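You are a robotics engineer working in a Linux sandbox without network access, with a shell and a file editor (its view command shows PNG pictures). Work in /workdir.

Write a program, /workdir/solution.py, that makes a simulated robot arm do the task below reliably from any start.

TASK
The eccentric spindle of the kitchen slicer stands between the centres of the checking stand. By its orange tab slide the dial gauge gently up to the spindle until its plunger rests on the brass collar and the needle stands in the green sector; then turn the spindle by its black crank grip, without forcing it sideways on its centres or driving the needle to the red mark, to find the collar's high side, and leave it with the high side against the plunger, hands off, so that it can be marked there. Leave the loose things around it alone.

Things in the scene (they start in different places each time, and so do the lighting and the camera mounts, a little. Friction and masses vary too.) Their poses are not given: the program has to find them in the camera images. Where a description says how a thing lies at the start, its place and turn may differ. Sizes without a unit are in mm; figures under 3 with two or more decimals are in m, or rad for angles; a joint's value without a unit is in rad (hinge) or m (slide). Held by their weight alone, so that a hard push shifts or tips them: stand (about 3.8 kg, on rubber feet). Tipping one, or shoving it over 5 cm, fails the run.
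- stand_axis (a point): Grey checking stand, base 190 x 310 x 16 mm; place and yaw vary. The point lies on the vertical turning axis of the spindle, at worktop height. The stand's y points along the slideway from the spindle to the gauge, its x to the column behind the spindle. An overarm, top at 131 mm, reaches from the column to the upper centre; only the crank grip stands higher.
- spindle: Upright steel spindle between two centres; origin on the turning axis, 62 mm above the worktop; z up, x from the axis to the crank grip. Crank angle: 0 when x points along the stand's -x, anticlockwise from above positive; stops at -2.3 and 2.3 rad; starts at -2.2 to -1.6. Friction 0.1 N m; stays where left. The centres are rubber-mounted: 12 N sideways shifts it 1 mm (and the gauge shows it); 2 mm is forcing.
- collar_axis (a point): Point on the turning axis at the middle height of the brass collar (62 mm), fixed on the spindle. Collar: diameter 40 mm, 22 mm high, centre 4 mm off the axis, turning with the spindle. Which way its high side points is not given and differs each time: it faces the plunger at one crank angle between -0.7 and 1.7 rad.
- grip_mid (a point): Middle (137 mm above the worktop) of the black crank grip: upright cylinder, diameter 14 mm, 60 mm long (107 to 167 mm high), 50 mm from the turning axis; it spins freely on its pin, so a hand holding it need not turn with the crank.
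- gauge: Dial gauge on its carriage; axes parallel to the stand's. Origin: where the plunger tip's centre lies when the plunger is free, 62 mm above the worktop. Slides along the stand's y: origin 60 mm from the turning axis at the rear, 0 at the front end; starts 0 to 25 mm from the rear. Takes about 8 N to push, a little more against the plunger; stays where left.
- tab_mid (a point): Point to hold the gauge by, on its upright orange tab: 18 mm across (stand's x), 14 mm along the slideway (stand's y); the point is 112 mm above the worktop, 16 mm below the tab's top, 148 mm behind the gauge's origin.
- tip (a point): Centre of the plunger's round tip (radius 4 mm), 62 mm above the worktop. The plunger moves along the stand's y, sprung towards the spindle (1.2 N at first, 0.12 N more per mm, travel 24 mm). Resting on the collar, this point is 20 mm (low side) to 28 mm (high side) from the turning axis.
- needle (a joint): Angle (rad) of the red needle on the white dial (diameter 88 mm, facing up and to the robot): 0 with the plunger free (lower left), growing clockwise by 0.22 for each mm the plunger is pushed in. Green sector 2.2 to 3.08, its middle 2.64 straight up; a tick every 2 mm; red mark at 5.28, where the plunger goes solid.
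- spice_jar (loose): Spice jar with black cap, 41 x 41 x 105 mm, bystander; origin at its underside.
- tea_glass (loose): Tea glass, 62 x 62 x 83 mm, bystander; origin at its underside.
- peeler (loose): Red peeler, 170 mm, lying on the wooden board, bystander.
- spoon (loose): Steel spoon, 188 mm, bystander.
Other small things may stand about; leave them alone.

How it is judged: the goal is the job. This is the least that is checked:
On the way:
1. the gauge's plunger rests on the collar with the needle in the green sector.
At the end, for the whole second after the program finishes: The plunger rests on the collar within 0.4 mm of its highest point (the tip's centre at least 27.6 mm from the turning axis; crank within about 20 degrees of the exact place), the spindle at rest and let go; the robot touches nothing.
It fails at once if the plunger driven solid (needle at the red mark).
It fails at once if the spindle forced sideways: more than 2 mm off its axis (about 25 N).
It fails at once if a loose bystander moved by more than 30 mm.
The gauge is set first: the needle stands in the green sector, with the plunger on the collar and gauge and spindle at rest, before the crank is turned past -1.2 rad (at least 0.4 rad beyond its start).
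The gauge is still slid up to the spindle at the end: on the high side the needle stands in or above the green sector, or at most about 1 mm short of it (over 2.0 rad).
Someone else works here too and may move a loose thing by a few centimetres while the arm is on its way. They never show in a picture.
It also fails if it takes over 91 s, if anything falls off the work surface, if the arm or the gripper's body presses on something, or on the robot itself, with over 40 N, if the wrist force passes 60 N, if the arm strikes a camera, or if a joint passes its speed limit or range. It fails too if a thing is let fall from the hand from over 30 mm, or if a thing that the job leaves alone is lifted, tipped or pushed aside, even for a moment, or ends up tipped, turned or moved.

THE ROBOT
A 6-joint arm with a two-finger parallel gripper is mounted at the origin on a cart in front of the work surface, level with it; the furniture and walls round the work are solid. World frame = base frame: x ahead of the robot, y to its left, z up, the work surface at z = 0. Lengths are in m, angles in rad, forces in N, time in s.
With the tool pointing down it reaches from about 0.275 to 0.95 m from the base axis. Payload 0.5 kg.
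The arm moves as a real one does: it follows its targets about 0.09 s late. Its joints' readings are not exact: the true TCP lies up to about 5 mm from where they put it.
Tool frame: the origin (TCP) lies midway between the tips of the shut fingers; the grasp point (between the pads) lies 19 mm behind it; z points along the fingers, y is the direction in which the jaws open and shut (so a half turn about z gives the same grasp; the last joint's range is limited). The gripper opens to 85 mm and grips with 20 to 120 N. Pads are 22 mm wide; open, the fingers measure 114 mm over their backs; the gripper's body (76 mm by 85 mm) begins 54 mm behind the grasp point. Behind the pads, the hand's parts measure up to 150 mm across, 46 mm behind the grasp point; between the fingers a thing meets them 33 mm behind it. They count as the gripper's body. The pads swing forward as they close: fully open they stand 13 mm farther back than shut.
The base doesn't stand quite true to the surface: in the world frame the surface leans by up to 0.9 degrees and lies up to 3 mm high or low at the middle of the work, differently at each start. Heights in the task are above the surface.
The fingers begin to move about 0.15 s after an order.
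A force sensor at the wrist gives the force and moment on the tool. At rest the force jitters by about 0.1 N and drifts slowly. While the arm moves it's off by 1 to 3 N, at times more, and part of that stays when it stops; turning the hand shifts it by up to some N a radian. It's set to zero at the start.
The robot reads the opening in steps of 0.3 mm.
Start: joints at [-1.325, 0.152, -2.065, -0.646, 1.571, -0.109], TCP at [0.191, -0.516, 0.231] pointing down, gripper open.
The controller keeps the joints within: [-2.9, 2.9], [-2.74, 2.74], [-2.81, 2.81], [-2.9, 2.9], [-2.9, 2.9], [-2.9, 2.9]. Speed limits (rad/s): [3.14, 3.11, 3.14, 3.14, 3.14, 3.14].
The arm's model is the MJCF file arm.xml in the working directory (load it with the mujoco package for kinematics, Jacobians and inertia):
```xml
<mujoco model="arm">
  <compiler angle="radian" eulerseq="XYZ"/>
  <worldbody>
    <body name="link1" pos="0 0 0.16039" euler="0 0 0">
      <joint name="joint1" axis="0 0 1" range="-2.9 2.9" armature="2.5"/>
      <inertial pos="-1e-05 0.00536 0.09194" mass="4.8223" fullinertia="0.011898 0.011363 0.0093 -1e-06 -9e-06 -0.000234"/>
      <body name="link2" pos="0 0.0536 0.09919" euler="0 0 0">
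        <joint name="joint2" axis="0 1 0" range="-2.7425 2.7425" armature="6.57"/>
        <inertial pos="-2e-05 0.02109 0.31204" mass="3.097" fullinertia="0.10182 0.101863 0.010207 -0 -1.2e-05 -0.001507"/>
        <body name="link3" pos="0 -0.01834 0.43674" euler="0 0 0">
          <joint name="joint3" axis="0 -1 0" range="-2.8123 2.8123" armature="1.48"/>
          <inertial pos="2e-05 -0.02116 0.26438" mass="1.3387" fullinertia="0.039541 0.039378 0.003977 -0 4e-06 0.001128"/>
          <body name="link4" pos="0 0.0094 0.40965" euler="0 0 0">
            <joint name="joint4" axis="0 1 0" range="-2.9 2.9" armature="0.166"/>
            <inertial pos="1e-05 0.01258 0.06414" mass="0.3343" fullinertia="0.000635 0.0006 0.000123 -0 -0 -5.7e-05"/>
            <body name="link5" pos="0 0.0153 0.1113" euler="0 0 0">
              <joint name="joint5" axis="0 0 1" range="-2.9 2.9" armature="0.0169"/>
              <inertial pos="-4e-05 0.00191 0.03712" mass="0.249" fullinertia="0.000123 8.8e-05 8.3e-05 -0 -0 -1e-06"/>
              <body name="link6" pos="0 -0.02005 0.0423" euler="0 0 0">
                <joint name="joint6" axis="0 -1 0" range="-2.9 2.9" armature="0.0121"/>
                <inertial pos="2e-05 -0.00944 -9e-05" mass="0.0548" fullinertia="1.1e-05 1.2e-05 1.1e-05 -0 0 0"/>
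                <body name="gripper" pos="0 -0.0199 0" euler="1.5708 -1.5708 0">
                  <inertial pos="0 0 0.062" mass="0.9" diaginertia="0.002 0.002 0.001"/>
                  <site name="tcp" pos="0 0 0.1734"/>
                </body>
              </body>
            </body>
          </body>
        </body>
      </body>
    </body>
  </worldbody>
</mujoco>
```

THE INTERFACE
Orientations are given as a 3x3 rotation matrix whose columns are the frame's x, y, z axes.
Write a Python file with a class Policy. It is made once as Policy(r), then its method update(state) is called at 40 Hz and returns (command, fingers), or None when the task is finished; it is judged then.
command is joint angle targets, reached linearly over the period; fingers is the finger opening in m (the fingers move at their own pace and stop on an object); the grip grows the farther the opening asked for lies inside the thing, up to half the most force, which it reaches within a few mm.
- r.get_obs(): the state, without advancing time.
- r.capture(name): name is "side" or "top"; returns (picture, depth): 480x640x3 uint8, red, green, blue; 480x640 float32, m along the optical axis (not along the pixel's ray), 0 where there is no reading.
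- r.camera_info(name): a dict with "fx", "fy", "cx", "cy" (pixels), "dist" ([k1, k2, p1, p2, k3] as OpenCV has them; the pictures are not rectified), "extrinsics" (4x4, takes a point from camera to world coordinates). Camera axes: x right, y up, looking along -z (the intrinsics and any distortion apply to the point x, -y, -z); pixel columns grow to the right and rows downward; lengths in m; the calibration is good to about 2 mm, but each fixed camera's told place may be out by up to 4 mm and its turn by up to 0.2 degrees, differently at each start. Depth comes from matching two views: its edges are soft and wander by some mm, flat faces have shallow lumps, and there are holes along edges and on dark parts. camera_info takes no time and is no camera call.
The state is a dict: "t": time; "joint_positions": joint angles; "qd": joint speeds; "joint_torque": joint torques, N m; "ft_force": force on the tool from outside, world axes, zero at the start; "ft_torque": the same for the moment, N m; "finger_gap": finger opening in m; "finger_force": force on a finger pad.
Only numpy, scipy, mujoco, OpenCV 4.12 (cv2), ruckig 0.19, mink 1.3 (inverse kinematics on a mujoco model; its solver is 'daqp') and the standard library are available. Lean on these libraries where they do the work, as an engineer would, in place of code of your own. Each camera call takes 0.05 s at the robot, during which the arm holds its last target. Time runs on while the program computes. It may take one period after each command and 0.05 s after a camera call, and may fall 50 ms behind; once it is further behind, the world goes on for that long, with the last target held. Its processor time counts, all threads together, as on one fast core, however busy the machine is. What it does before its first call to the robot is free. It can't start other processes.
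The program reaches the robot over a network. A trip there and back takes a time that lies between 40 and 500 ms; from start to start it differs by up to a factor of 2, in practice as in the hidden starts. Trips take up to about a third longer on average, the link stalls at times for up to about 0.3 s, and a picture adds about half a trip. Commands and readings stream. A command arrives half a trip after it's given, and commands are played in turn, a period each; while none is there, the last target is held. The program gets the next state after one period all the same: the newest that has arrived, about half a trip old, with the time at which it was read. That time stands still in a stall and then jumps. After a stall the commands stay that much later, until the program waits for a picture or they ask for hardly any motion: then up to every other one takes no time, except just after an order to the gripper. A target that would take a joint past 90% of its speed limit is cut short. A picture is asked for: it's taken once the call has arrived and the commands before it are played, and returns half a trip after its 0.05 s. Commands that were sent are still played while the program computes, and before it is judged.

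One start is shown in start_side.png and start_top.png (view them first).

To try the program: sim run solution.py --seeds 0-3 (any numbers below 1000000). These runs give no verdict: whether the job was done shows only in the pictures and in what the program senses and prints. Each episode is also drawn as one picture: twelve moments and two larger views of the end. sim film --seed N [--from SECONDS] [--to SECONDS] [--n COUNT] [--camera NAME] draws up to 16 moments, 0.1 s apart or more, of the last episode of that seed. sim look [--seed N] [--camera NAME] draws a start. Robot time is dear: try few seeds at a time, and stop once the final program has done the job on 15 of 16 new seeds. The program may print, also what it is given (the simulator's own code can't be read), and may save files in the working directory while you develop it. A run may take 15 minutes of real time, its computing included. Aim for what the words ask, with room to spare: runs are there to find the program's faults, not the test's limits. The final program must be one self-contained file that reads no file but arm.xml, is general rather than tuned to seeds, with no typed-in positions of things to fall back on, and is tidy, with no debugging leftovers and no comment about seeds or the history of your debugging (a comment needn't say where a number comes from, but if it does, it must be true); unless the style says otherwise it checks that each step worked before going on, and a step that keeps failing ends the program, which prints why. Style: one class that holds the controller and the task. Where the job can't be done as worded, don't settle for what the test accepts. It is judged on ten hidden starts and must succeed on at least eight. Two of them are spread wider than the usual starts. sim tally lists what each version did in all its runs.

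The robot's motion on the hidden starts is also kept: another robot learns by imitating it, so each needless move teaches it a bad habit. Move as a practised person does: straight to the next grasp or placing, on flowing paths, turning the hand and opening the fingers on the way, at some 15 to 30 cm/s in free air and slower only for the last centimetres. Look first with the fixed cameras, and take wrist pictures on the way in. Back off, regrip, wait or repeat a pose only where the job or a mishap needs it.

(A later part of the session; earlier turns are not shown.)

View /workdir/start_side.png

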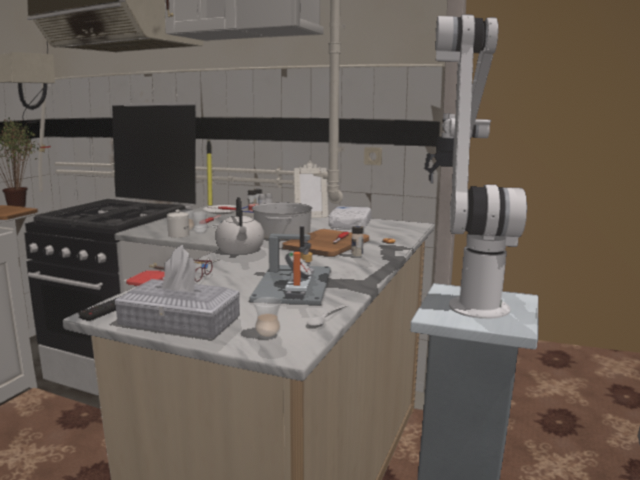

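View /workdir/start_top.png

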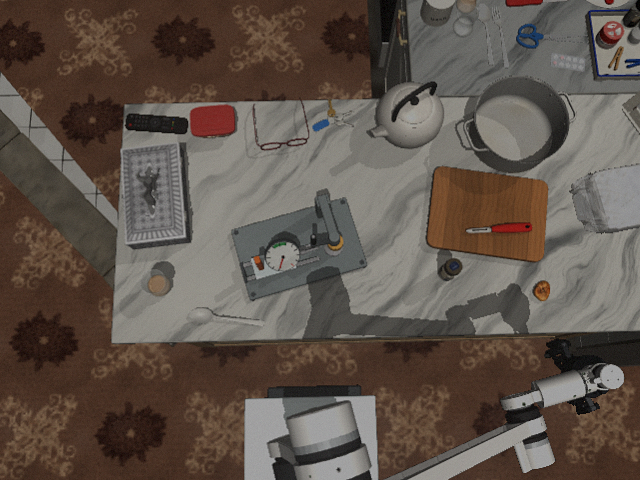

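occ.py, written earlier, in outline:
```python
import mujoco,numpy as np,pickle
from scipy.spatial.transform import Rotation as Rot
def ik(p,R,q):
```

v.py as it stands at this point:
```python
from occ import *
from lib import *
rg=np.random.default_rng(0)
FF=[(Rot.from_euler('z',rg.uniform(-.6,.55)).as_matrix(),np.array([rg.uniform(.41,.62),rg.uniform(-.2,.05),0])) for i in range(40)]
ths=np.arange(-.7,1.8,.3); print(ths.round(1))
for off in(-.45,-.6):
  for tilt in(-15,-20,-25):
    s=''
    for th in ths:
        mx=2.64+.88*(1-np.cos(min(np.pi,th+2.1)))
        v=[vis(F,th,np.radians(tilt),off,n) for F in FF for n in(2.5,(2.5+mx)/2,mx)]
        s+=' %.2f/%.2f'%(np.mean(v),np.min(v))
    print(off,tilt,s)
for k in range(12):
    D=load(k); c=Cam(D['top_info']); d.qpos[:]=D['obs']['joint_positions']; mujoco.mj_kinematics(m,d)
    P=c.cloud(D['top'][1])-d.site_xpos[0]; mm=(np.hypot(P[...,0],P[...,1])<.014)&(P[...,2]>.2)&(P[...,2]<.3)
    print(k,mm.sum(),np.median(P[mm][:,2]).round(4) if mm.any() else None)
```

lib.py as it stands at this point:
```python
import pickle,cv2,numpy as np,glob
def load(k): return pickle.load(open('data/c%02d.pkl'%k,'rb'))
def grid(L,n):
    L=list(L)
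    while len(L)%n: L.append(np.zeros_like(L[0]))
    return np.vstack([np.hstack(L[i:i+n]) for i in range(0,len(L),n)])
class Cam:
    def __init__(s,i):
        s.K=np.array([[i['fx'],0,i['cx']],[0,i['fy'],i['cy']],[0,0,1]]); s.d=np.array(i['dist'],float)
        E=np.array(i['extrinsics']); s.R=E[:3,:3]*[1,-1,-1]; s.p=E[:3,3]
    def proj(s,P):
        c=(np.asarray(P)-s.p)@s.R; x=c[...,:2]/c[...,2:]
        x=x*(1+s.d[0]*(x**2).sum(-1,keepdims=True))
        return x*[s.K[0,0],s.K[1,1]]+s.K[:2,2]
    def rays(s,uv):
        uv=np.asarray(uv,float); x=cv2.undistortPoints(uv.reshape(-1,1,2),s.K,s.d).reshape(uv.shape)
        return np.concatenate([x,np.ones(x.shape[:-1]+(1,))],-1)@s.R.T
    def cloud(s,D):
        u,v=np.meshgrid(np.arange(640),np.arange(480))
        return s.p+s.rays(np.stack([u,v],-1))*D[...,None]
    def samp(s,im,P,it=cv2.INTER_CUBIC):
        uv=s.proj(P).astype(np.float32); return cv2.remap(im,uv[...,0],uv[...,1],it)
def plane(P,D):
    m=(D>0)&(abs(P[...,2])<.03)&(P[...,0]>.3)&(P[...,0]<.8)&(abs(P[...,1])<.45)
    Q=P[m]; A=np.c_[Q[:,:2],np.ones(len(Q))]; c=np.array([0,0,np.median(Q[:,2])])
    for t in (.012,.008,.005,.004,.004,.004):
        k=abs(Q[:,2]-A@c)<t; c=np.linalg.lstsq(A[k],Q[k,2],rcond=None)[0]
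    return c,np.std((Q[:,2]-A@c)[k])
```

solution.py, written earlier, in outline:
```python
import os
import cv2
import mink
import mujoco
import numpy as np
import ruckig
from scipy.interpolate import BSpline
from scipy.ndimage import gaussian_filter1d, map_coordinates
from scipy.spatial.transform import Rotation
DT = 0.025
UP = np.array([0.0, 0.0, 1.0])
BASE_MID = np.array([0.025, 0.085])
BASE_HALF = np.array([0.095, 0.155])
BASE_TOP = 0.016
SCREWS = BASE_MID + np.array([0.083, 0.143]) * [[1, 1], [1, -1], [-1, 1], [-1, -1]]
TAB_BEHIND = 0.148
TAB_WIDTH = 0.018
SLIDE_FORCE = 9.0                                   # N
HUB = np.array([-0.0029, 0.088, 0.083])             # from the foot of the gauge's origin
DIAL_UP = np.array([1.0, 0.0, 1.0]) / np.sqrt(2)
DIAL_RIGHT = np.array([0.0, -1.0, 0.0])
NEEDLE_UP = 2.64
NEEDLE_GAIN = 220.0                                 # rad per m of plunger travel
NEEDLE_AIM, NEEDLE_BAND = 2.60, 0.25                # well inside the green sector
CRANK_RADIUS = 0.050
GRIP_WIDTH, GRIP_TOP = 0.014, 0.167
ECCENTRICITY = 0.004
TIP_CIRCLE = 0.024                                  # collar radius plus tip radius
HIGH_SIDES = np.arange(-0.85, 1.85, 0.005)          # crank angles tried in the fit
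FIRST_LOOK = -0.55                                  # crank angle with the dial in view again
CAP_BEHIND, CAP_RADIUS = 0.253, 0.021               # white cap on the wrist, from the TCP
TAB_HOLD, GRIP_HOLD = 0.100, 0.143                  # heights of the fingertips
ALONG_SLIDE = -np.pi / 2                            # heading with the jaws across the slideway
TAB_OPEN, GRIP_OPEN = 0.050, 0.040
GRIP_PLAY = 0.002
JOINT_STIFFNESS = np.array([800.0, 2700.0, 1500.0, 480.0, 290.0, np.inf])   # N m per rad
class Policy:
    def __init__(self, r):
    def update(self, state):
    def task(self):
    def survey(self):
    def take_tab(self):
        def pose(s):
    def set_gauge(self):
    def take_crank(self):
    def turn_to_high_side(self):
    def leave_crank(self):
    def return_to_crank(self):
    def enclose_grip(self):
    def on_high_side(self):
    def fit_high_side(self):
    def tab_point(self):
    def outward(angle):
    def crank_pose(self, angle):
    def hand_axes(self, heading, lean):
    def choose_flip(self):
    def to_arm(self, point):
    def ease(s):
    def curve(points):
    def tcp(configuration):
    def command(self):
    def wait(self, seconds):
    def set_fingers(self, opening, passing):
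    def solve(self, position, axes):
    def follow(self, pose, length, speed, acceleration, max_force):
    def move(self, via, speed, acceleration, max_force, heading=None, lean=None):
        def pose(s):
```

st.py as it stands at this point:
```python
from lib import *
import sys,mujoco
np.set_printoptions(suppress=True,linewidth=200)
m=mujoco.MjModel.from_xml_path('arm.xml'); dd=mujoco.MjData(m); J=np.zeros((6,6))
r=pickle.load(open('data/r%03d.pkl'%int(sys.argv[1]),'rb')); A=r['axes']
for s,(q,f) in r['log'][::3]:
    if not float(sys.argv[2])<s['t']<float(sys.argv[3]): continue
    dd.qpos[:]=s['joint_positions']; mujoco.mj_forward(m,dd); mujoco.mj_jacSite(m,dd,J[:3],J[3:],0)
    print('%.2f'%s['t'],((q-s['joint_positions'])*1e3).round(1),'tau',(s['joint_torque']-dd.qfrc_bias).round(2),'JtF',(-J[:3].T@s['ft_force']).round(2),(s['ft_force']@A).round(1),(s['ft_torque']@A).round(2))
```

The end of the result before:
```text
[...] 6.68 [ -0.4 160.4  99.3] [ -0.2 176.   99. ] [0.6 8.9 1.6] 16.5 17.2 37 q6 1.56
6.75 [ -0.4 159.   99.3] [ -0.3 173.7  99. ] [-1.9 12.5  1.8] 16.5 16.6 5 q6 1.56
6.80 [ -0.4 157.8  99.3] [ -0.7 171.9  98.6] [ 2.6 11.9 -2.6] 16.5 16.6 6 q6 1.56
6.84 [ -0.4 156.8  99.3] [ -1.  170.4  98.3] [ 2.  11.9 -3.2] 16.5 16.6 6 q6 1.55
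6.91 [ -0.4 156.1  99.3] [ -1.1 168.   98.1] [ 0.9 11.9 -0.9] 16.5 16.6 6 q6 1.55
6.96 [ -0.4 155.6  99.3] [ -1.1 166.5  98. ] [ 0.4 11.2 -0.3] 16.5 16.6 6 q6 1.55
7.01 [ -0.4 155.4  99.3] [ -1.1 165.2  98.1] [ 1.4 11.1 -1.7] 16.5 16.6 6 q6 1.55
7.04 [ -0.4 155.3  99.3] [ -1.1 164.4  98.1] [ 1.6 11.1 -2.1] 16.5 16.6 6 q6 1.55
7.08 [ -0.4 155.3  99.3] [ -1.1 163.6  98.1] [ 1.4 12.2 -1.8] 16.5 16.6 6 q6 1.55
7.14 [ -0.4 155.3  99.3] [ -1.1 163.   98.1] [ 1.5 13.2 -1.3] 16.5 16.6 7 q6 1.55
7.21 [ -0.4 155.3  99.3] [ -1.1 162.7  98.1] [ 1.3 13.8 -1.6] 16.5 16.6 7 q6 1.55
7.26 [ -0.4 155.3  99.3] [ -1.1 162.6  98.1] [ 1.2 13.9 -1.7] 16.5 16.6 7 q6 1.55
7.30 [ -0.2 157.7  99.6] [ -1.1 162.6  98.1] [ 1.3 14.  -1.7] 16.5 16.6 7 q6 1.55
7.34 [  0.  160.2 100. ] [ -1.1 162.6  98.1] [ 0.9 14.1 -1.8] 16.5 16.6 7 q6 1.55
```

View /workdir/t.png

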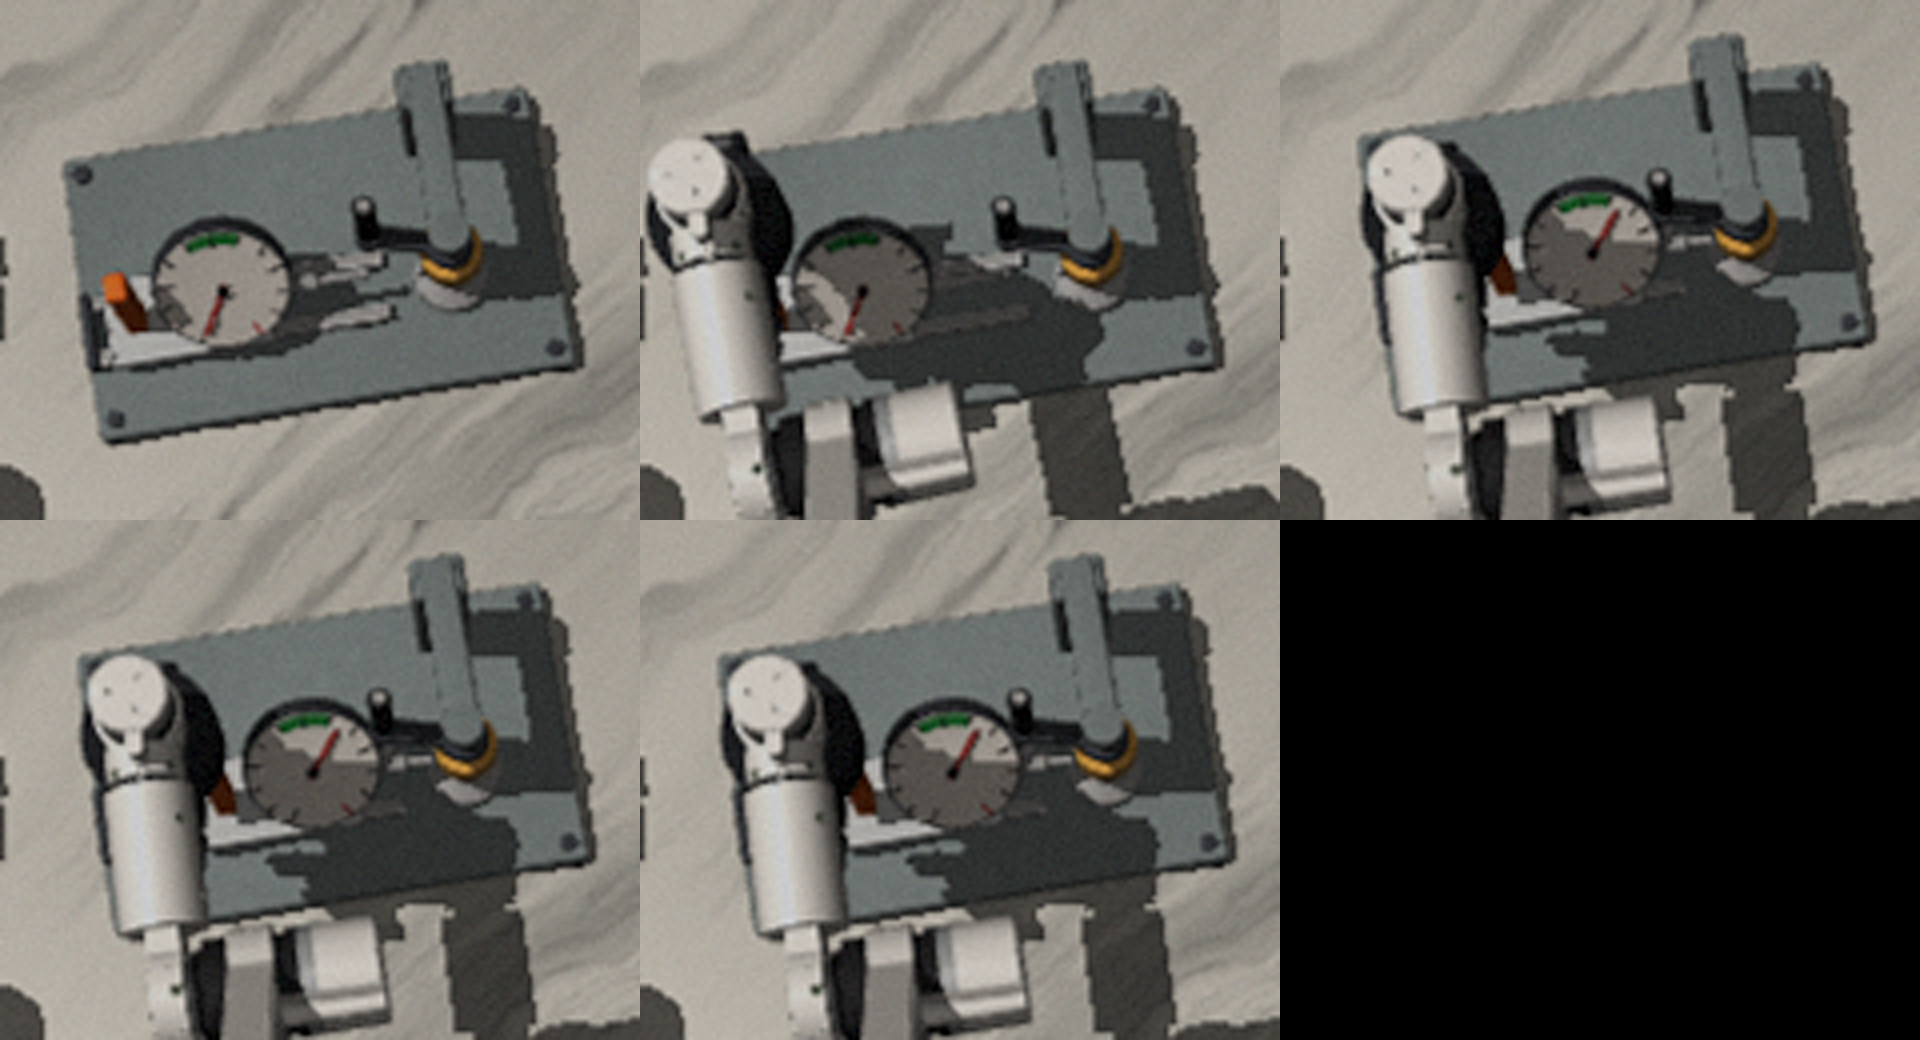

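```bash
cd /workdir; cat > v.py <<'E'
from occ import *
rg=np.random.default_rng(0)
FF=[(Rot.from_euler('z',rg.uniform(-.62,.55)).as_matrix(),np.array([rg.uniform(.41,.62),rg.uniform(-.2,.05),0])) for i in range(80)]
def vt(F,a,lean,pos,sl,ns):
    R,o=F; out=np.array([-np.cos(a),-np.sin(a),0]); y=np.cross([0,0,1],out); z=np.sin(lean)*out-np.cos(lean)*np.array([0,0,1])
    q=ik(o+R@pos,R@np.c_[np.cross(y,z),y,z],np.array([0,.1,-2.1,-.65,1.57,0.])); up=np.array([.707,0,.707])
    def see(p):
        P=o+R@p; u=cam-P;u/=np.linalg.norm(u); return mujoco.mj_ray(m,d,P,u,None,1,-1,np.zeros(1,'i4'))<0
    h=np.array([-.003,.088+sl,.083]); dr=lambda n:np.cos(n-2.64)*up+np.sin(n-2.64)*np.array([0,-1,0])
    return [np.mean([see(h+.008*dr(n)) for n in range(6)])]+[np.mean([see(h+r*dr(n)) for r in np.arange(.01,.029,.003)]) for n in ns]
print('hub, needle 0,1.2,1.7,2.2,2.64,3.1')
for a in(0,-np.pi/2):
 for lean in(-.5,-.4,-.3,-.15,0,.15,.3,.45):
    v=np.array([vt(F,a,lean,np.array([np.tan(lean)*-.01*(a==0),.16,.106]),.012,(0,1.2,1.7,2.2,2.64,3.1)) for F in FF])
    print(round(a,1),lean,' '.join('%.2f/%.2f'%(x,y) for x,y in zip(v.mean(0),v.min(0))))
E
python v.py
```

```text
hub, needle 0,1.2,1.7,2.2,2.64,3.1
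0 -0.5 0.61/0.00 0.25/0.00 0.06/0.00 0.47/0.00 0.90/0.00 0.97/0.57 0.97/0.71
0 -0.4 0.54/0.00 0.33/0.00 0.05/0.00 0.15/0.00 0.66/0.00 0.87/0.29 0.91/0.29
0 -0.3 0.55/0.00 0.57/0.00 0.05/0.00 0.08/0.00 0.38/0.00 0.72/0.00 0.85/0.00
0 -0.15 0.68/0.00 0.92/0.00 0.16/0.00 0.08/0.00 0.23/0.00 0.57/0.00 0.82/0.00
0 0 0.90/0.33 0.99/0.57 0.58/0.00 0.32/0.00 0.29/0.00 0.59/0.00 0.84/0.00
0 0.15 0.83/0.00 0.69/0.00 0.57/0.00 0.69/0.00 0.62/0.14 0.70/0.00 0.86/0.00
0 0.3 0.44/0.00 0.29/0.00 0.29/0.00 0.31/0.00 0.51/0.00 0.51/0.00 0.53/0.00
0 0.45 0.13/0.00 0.18/0.00 0.16/0.00 0.08/0.00 0.18/0.00 0.21/0.00 0.21/0.00
-1.6 -0.5 0.99/0.67 0.92/0.00 0.87/0.00 0.90/0.00 0.97/0.00 1.00/0.71 1.00/1.00
-1.6 -0.4 0.84/0.00 0.76/0.00 0.77/0.00 0.79/0.00 0.83/0.00 0.87/0.00 0.94/0.00
-1.6 -0.3 0.79/0.00 0.72/0.00 0.84/0.00 0.87/0.00 0.87/0.00 0.86/0.00 0.84/0.00
-1.6 -0.15 0.92/0.00 0.88/0.00 0.94/0.00 0.96/0.00 0.97/0.00 0.96/0.00 0.94/0.00
-1.6 0 1.00/0.83 0.99/0.57 0.85/0.14 0.86/0.14 0.96/0.14 0.99/0.57 1.00/1.00
-1.6 0.15 0.87/0.00 0.78/0.00 0.30/0.00 0.39/0.00 0.61/0.00 0.74/0.00 0.88/0.00
-1.6 0.3 0.00/0.00 0.00/0.00 0.00/0.00 0.00/0.00 0.00/0.00 0.00/0.00 0.09/0.00
-1.6 0.45 0.00/0.00 0.08/0.00 0.00/0.00 0.00/0.00 0.00/0.00 0.00/0.00 0.00/0.00
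```

```bash
cd /workdir; cat > v.py <<'E'
from lib import *
import solution as S
np.set_printoptions(suppress=True,precision=2)
L=[]
for k in (0,1):
  r=pickle.load(open('data/r%03d.pkl'%k,'rb'))
  class R:
    def camera_info(s,n): return r['info']
  p=S.Policy(R()); p.set_up_camera(); p.axes,p.origin=r['axes'],r['origin']; AA=[];bb=[]
  for pc in r['pics']:
    if 'needle' not in pc: continue
    p.picture=pc['im'].astype('f4'); sl=pc['hub'][1]-.088; p.find_gauge(sl-.006,sl+.006); n=p.find_needle()
    g=p.patch(p.hub,S.DIAL_UP,S.DIAL_RIGHT,.048,.048,.00025); c=p.sample(p.picture,p.to_world(g))
    u,v=np.meshgrid(np.arange(-192,193)/4,np.arange(-192,193)/4,indexing='ij'); a=n-2.64
    al=u*np.cos(a)+v*np.sin(a); ac=-u*np.sin(a)+v*np.cos(a)
    red=(c[...,0]-c[...,1])/(c[...,0]+25); red-=np.median(red[np.hypot(u,v)<28]); w=np.maximum(red-.1,0)*(al>7)*(al<30)*(abs(ac)<6)
    co=np.polyfit(al[w>0],ac[w>0],1,w=np.sqrt(w[w>0]))
    # tick phase on the face
    rr=np.hypot(u,v); G=np.log(c[...,1].clip(5)); G=cv2.GaussianBlur(G,(0,0),12)-G; best=[]
    m=(rr>33)&(rr<39)
    for du in np.arange(-3,3.1,.25):
      for dv in np.arange(-3,3.1,.25):
        an=np.arctan2(v[m]-dv,u[m]-du); k_=(abs(an)>.7)&(abs(an)<2.4); best.append(((G[m]*np.cos(an/.44*2*np.pi))[k_].sum(),du,dv))
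    print(k,'stored %.3f fresh %.3f line %.3f off %.2f'%(pc['needle'],n,n+co[0],co[1]),(p.hub-pc['hub'])*1e3,'face centre',np.array(max(best)[1:]))
    L.append(np.uint8(np.clip(c[::-1]*1.3,0,255)))
cv2.imwrite('t.png',grid(L,5)[...,::-1])
E
python v.py
```

View /workdir/t.png

```text
0 stored 1.529 fresh 1.529 line 1.517 off 0.15 [-0.    0.01 -0.  ] face centre [1.5 0.5]
0 stored 2.405 fresh 2.405 line 2.411 off -0.12 [0. 0. 0.] face centre [ 1.5 -0.5]
0 stored 3.020 fresh 3.018 line 3.039 off -0.42 [-0.07 -0.   -0.07] face centre [1.5 0. ]
0 stored 3.032 fresh 3.035 line 3.061 off -0.53 [0.09 0.01 0.09] face centre [1.25 0.  ]
1 stored 1.210 fresh 1.211 line 1.175 off 0.70 [-0.01 -0.   -0.01] face centre [-0.75 -1.25]
1 stored 2.427 fresh 2.427 line 2.397 off 0.62 [0. 0. 0.] face centre [3. 0.]
1 stored 3.407 fresh 3.414 line 3.434 off -0.39 [0.02 0.2  0.02] face centre [2.  0.5]
1 stored 3.967 fresh 3.958 line 3.991 off -0.70 [-0.1  -0.15 -0.1 ] face centre [2.5 0. ]
1 stored 4.080 fresh 4.080 line 4.088 off -0.22 [ 0.01 -0.13  0.01] face centre [2. 0.]
1 stored 4.013 fresh 4.006 line 4.051 off -0.85 [-0.07 -0.19 -0.07] face centre [2.25 0.75]
1 stored 3.373 fresh 3.389 line 3.374 off 0.31 [0.21 0.17 0.21] face centre [1.75 0.75]
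1 stored 3.586 fresh 3.589 line 3.605 off -0.26 [0.01 0.07 0.01] face centre [2.25 0.25]
1 stored 3.800 fresh 3.805 line 3.828 off -0.40 [0.07 0.03 0.07] face centre [1.75 0.25]
1 stored 3.948 fresh 3.945 line 3.988 off -0.84 [-0.02 -0.12 -0.02] face centre [ 2.25 -0.25]
1 stored 3.971 fresh 3.959 line 4.001 off -0.87 [-0.14 -0.17 -0.14] face centre [2.   0.75]
1 stored 3.832 fresh 3.837 line 3.847 off -0.20 [ 0.08 -0.02  0.08] face centre [1.75 0.75]
1 stored 3.546 fresh 3.555 line 3.570 off -0.27 [0.05 0.23 0.05] face centre [1.75 1.5 ]
```

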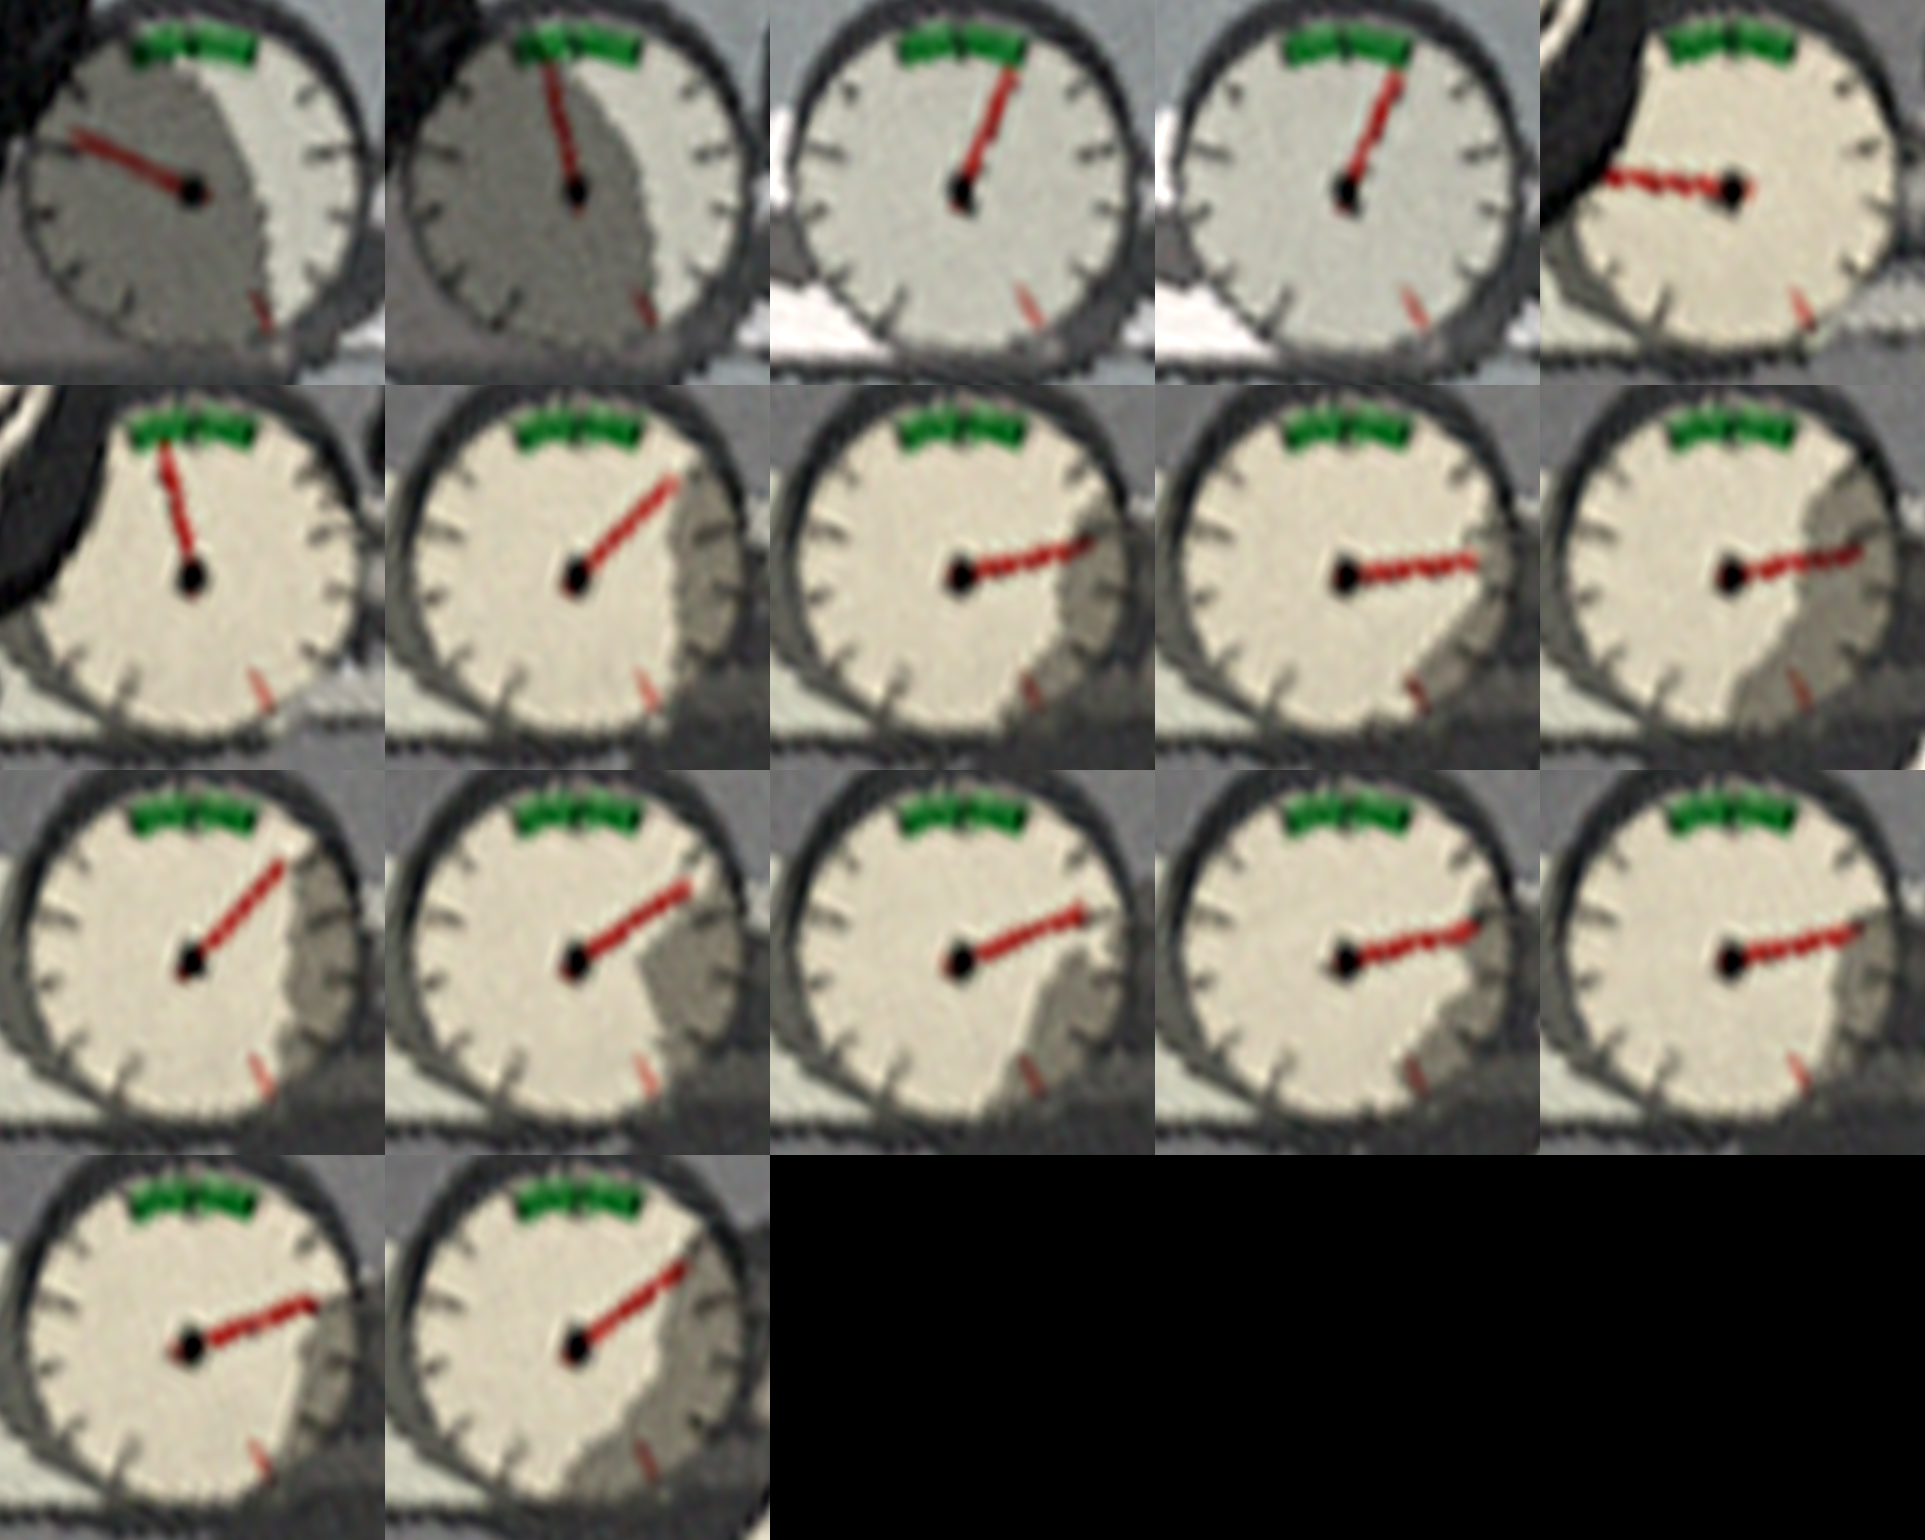

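```bash
cd /workdir; cat > v.py <<'E'
from lib import *
import solution as S
from scipy.optimize import minimize
np.set_printoptions(suppress=True,precision=3)
class R:
    def __init__(s,d): s.d=d
    def camera_info(s,n): return s.d[n+'_info']
    def capture(s,n): return s.d[n]
    def get_obs(s): return s.d['obs']
PP=[]
for k in range(12):
    p=S.Policy(R(load(k))); p.survey(); p.lg=np.log(p.picture[...,1].clip(5)); PP.append(p)
ticks=np.array([0,1,2,3,4,8,9,10,11])*.44-2.64
def sc(x,PP):
    t=x[0]/30; up=np.array([np.cos(t),0,np.sin(t)]); s=0
    for p in PP:
        for o,w in((0,1),(-.09,-.5),(.09,-.5)):
            a=ticks[:,None,None]+o+x[3]/50; r=np.linspace(.033,.038,6)[:,None]
            s+=w*p.sample(p.lg,p.to_world(p.hub+up*x[1]/1e3+S.DIAL_RIGHT*x[2]/1e3+r*(np.cos(a)*up+np.sin(a)*S.DIAL_RIGHT))).mean()
    return s/len(PP)
for G in(PP,PP[:6],PP[6:]):
    x=np.array([23.5,1.5,0,0]); r=minimize(sc,x,args=(G,),method='Nelder-Mead',options=dict(initial_simplex=x+np.r_[np.zeros((1,4)),np.eye(4)])); print(np.degrees(r.x[0]/30),r.x[1:3],r.x[3]/50,r.fun)
E
python v.py
```

```text
44.39908337338173 [2.13  0.248] -0.0022299183301881693 -0.36298131942749023
44.531700264298415 [2.032 0.315] -0.0022115568295138156 -0.3641932010650635
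44.459086321857214 [2.223 0.151] -0.00248477891007195 -0.36356353759765625
```

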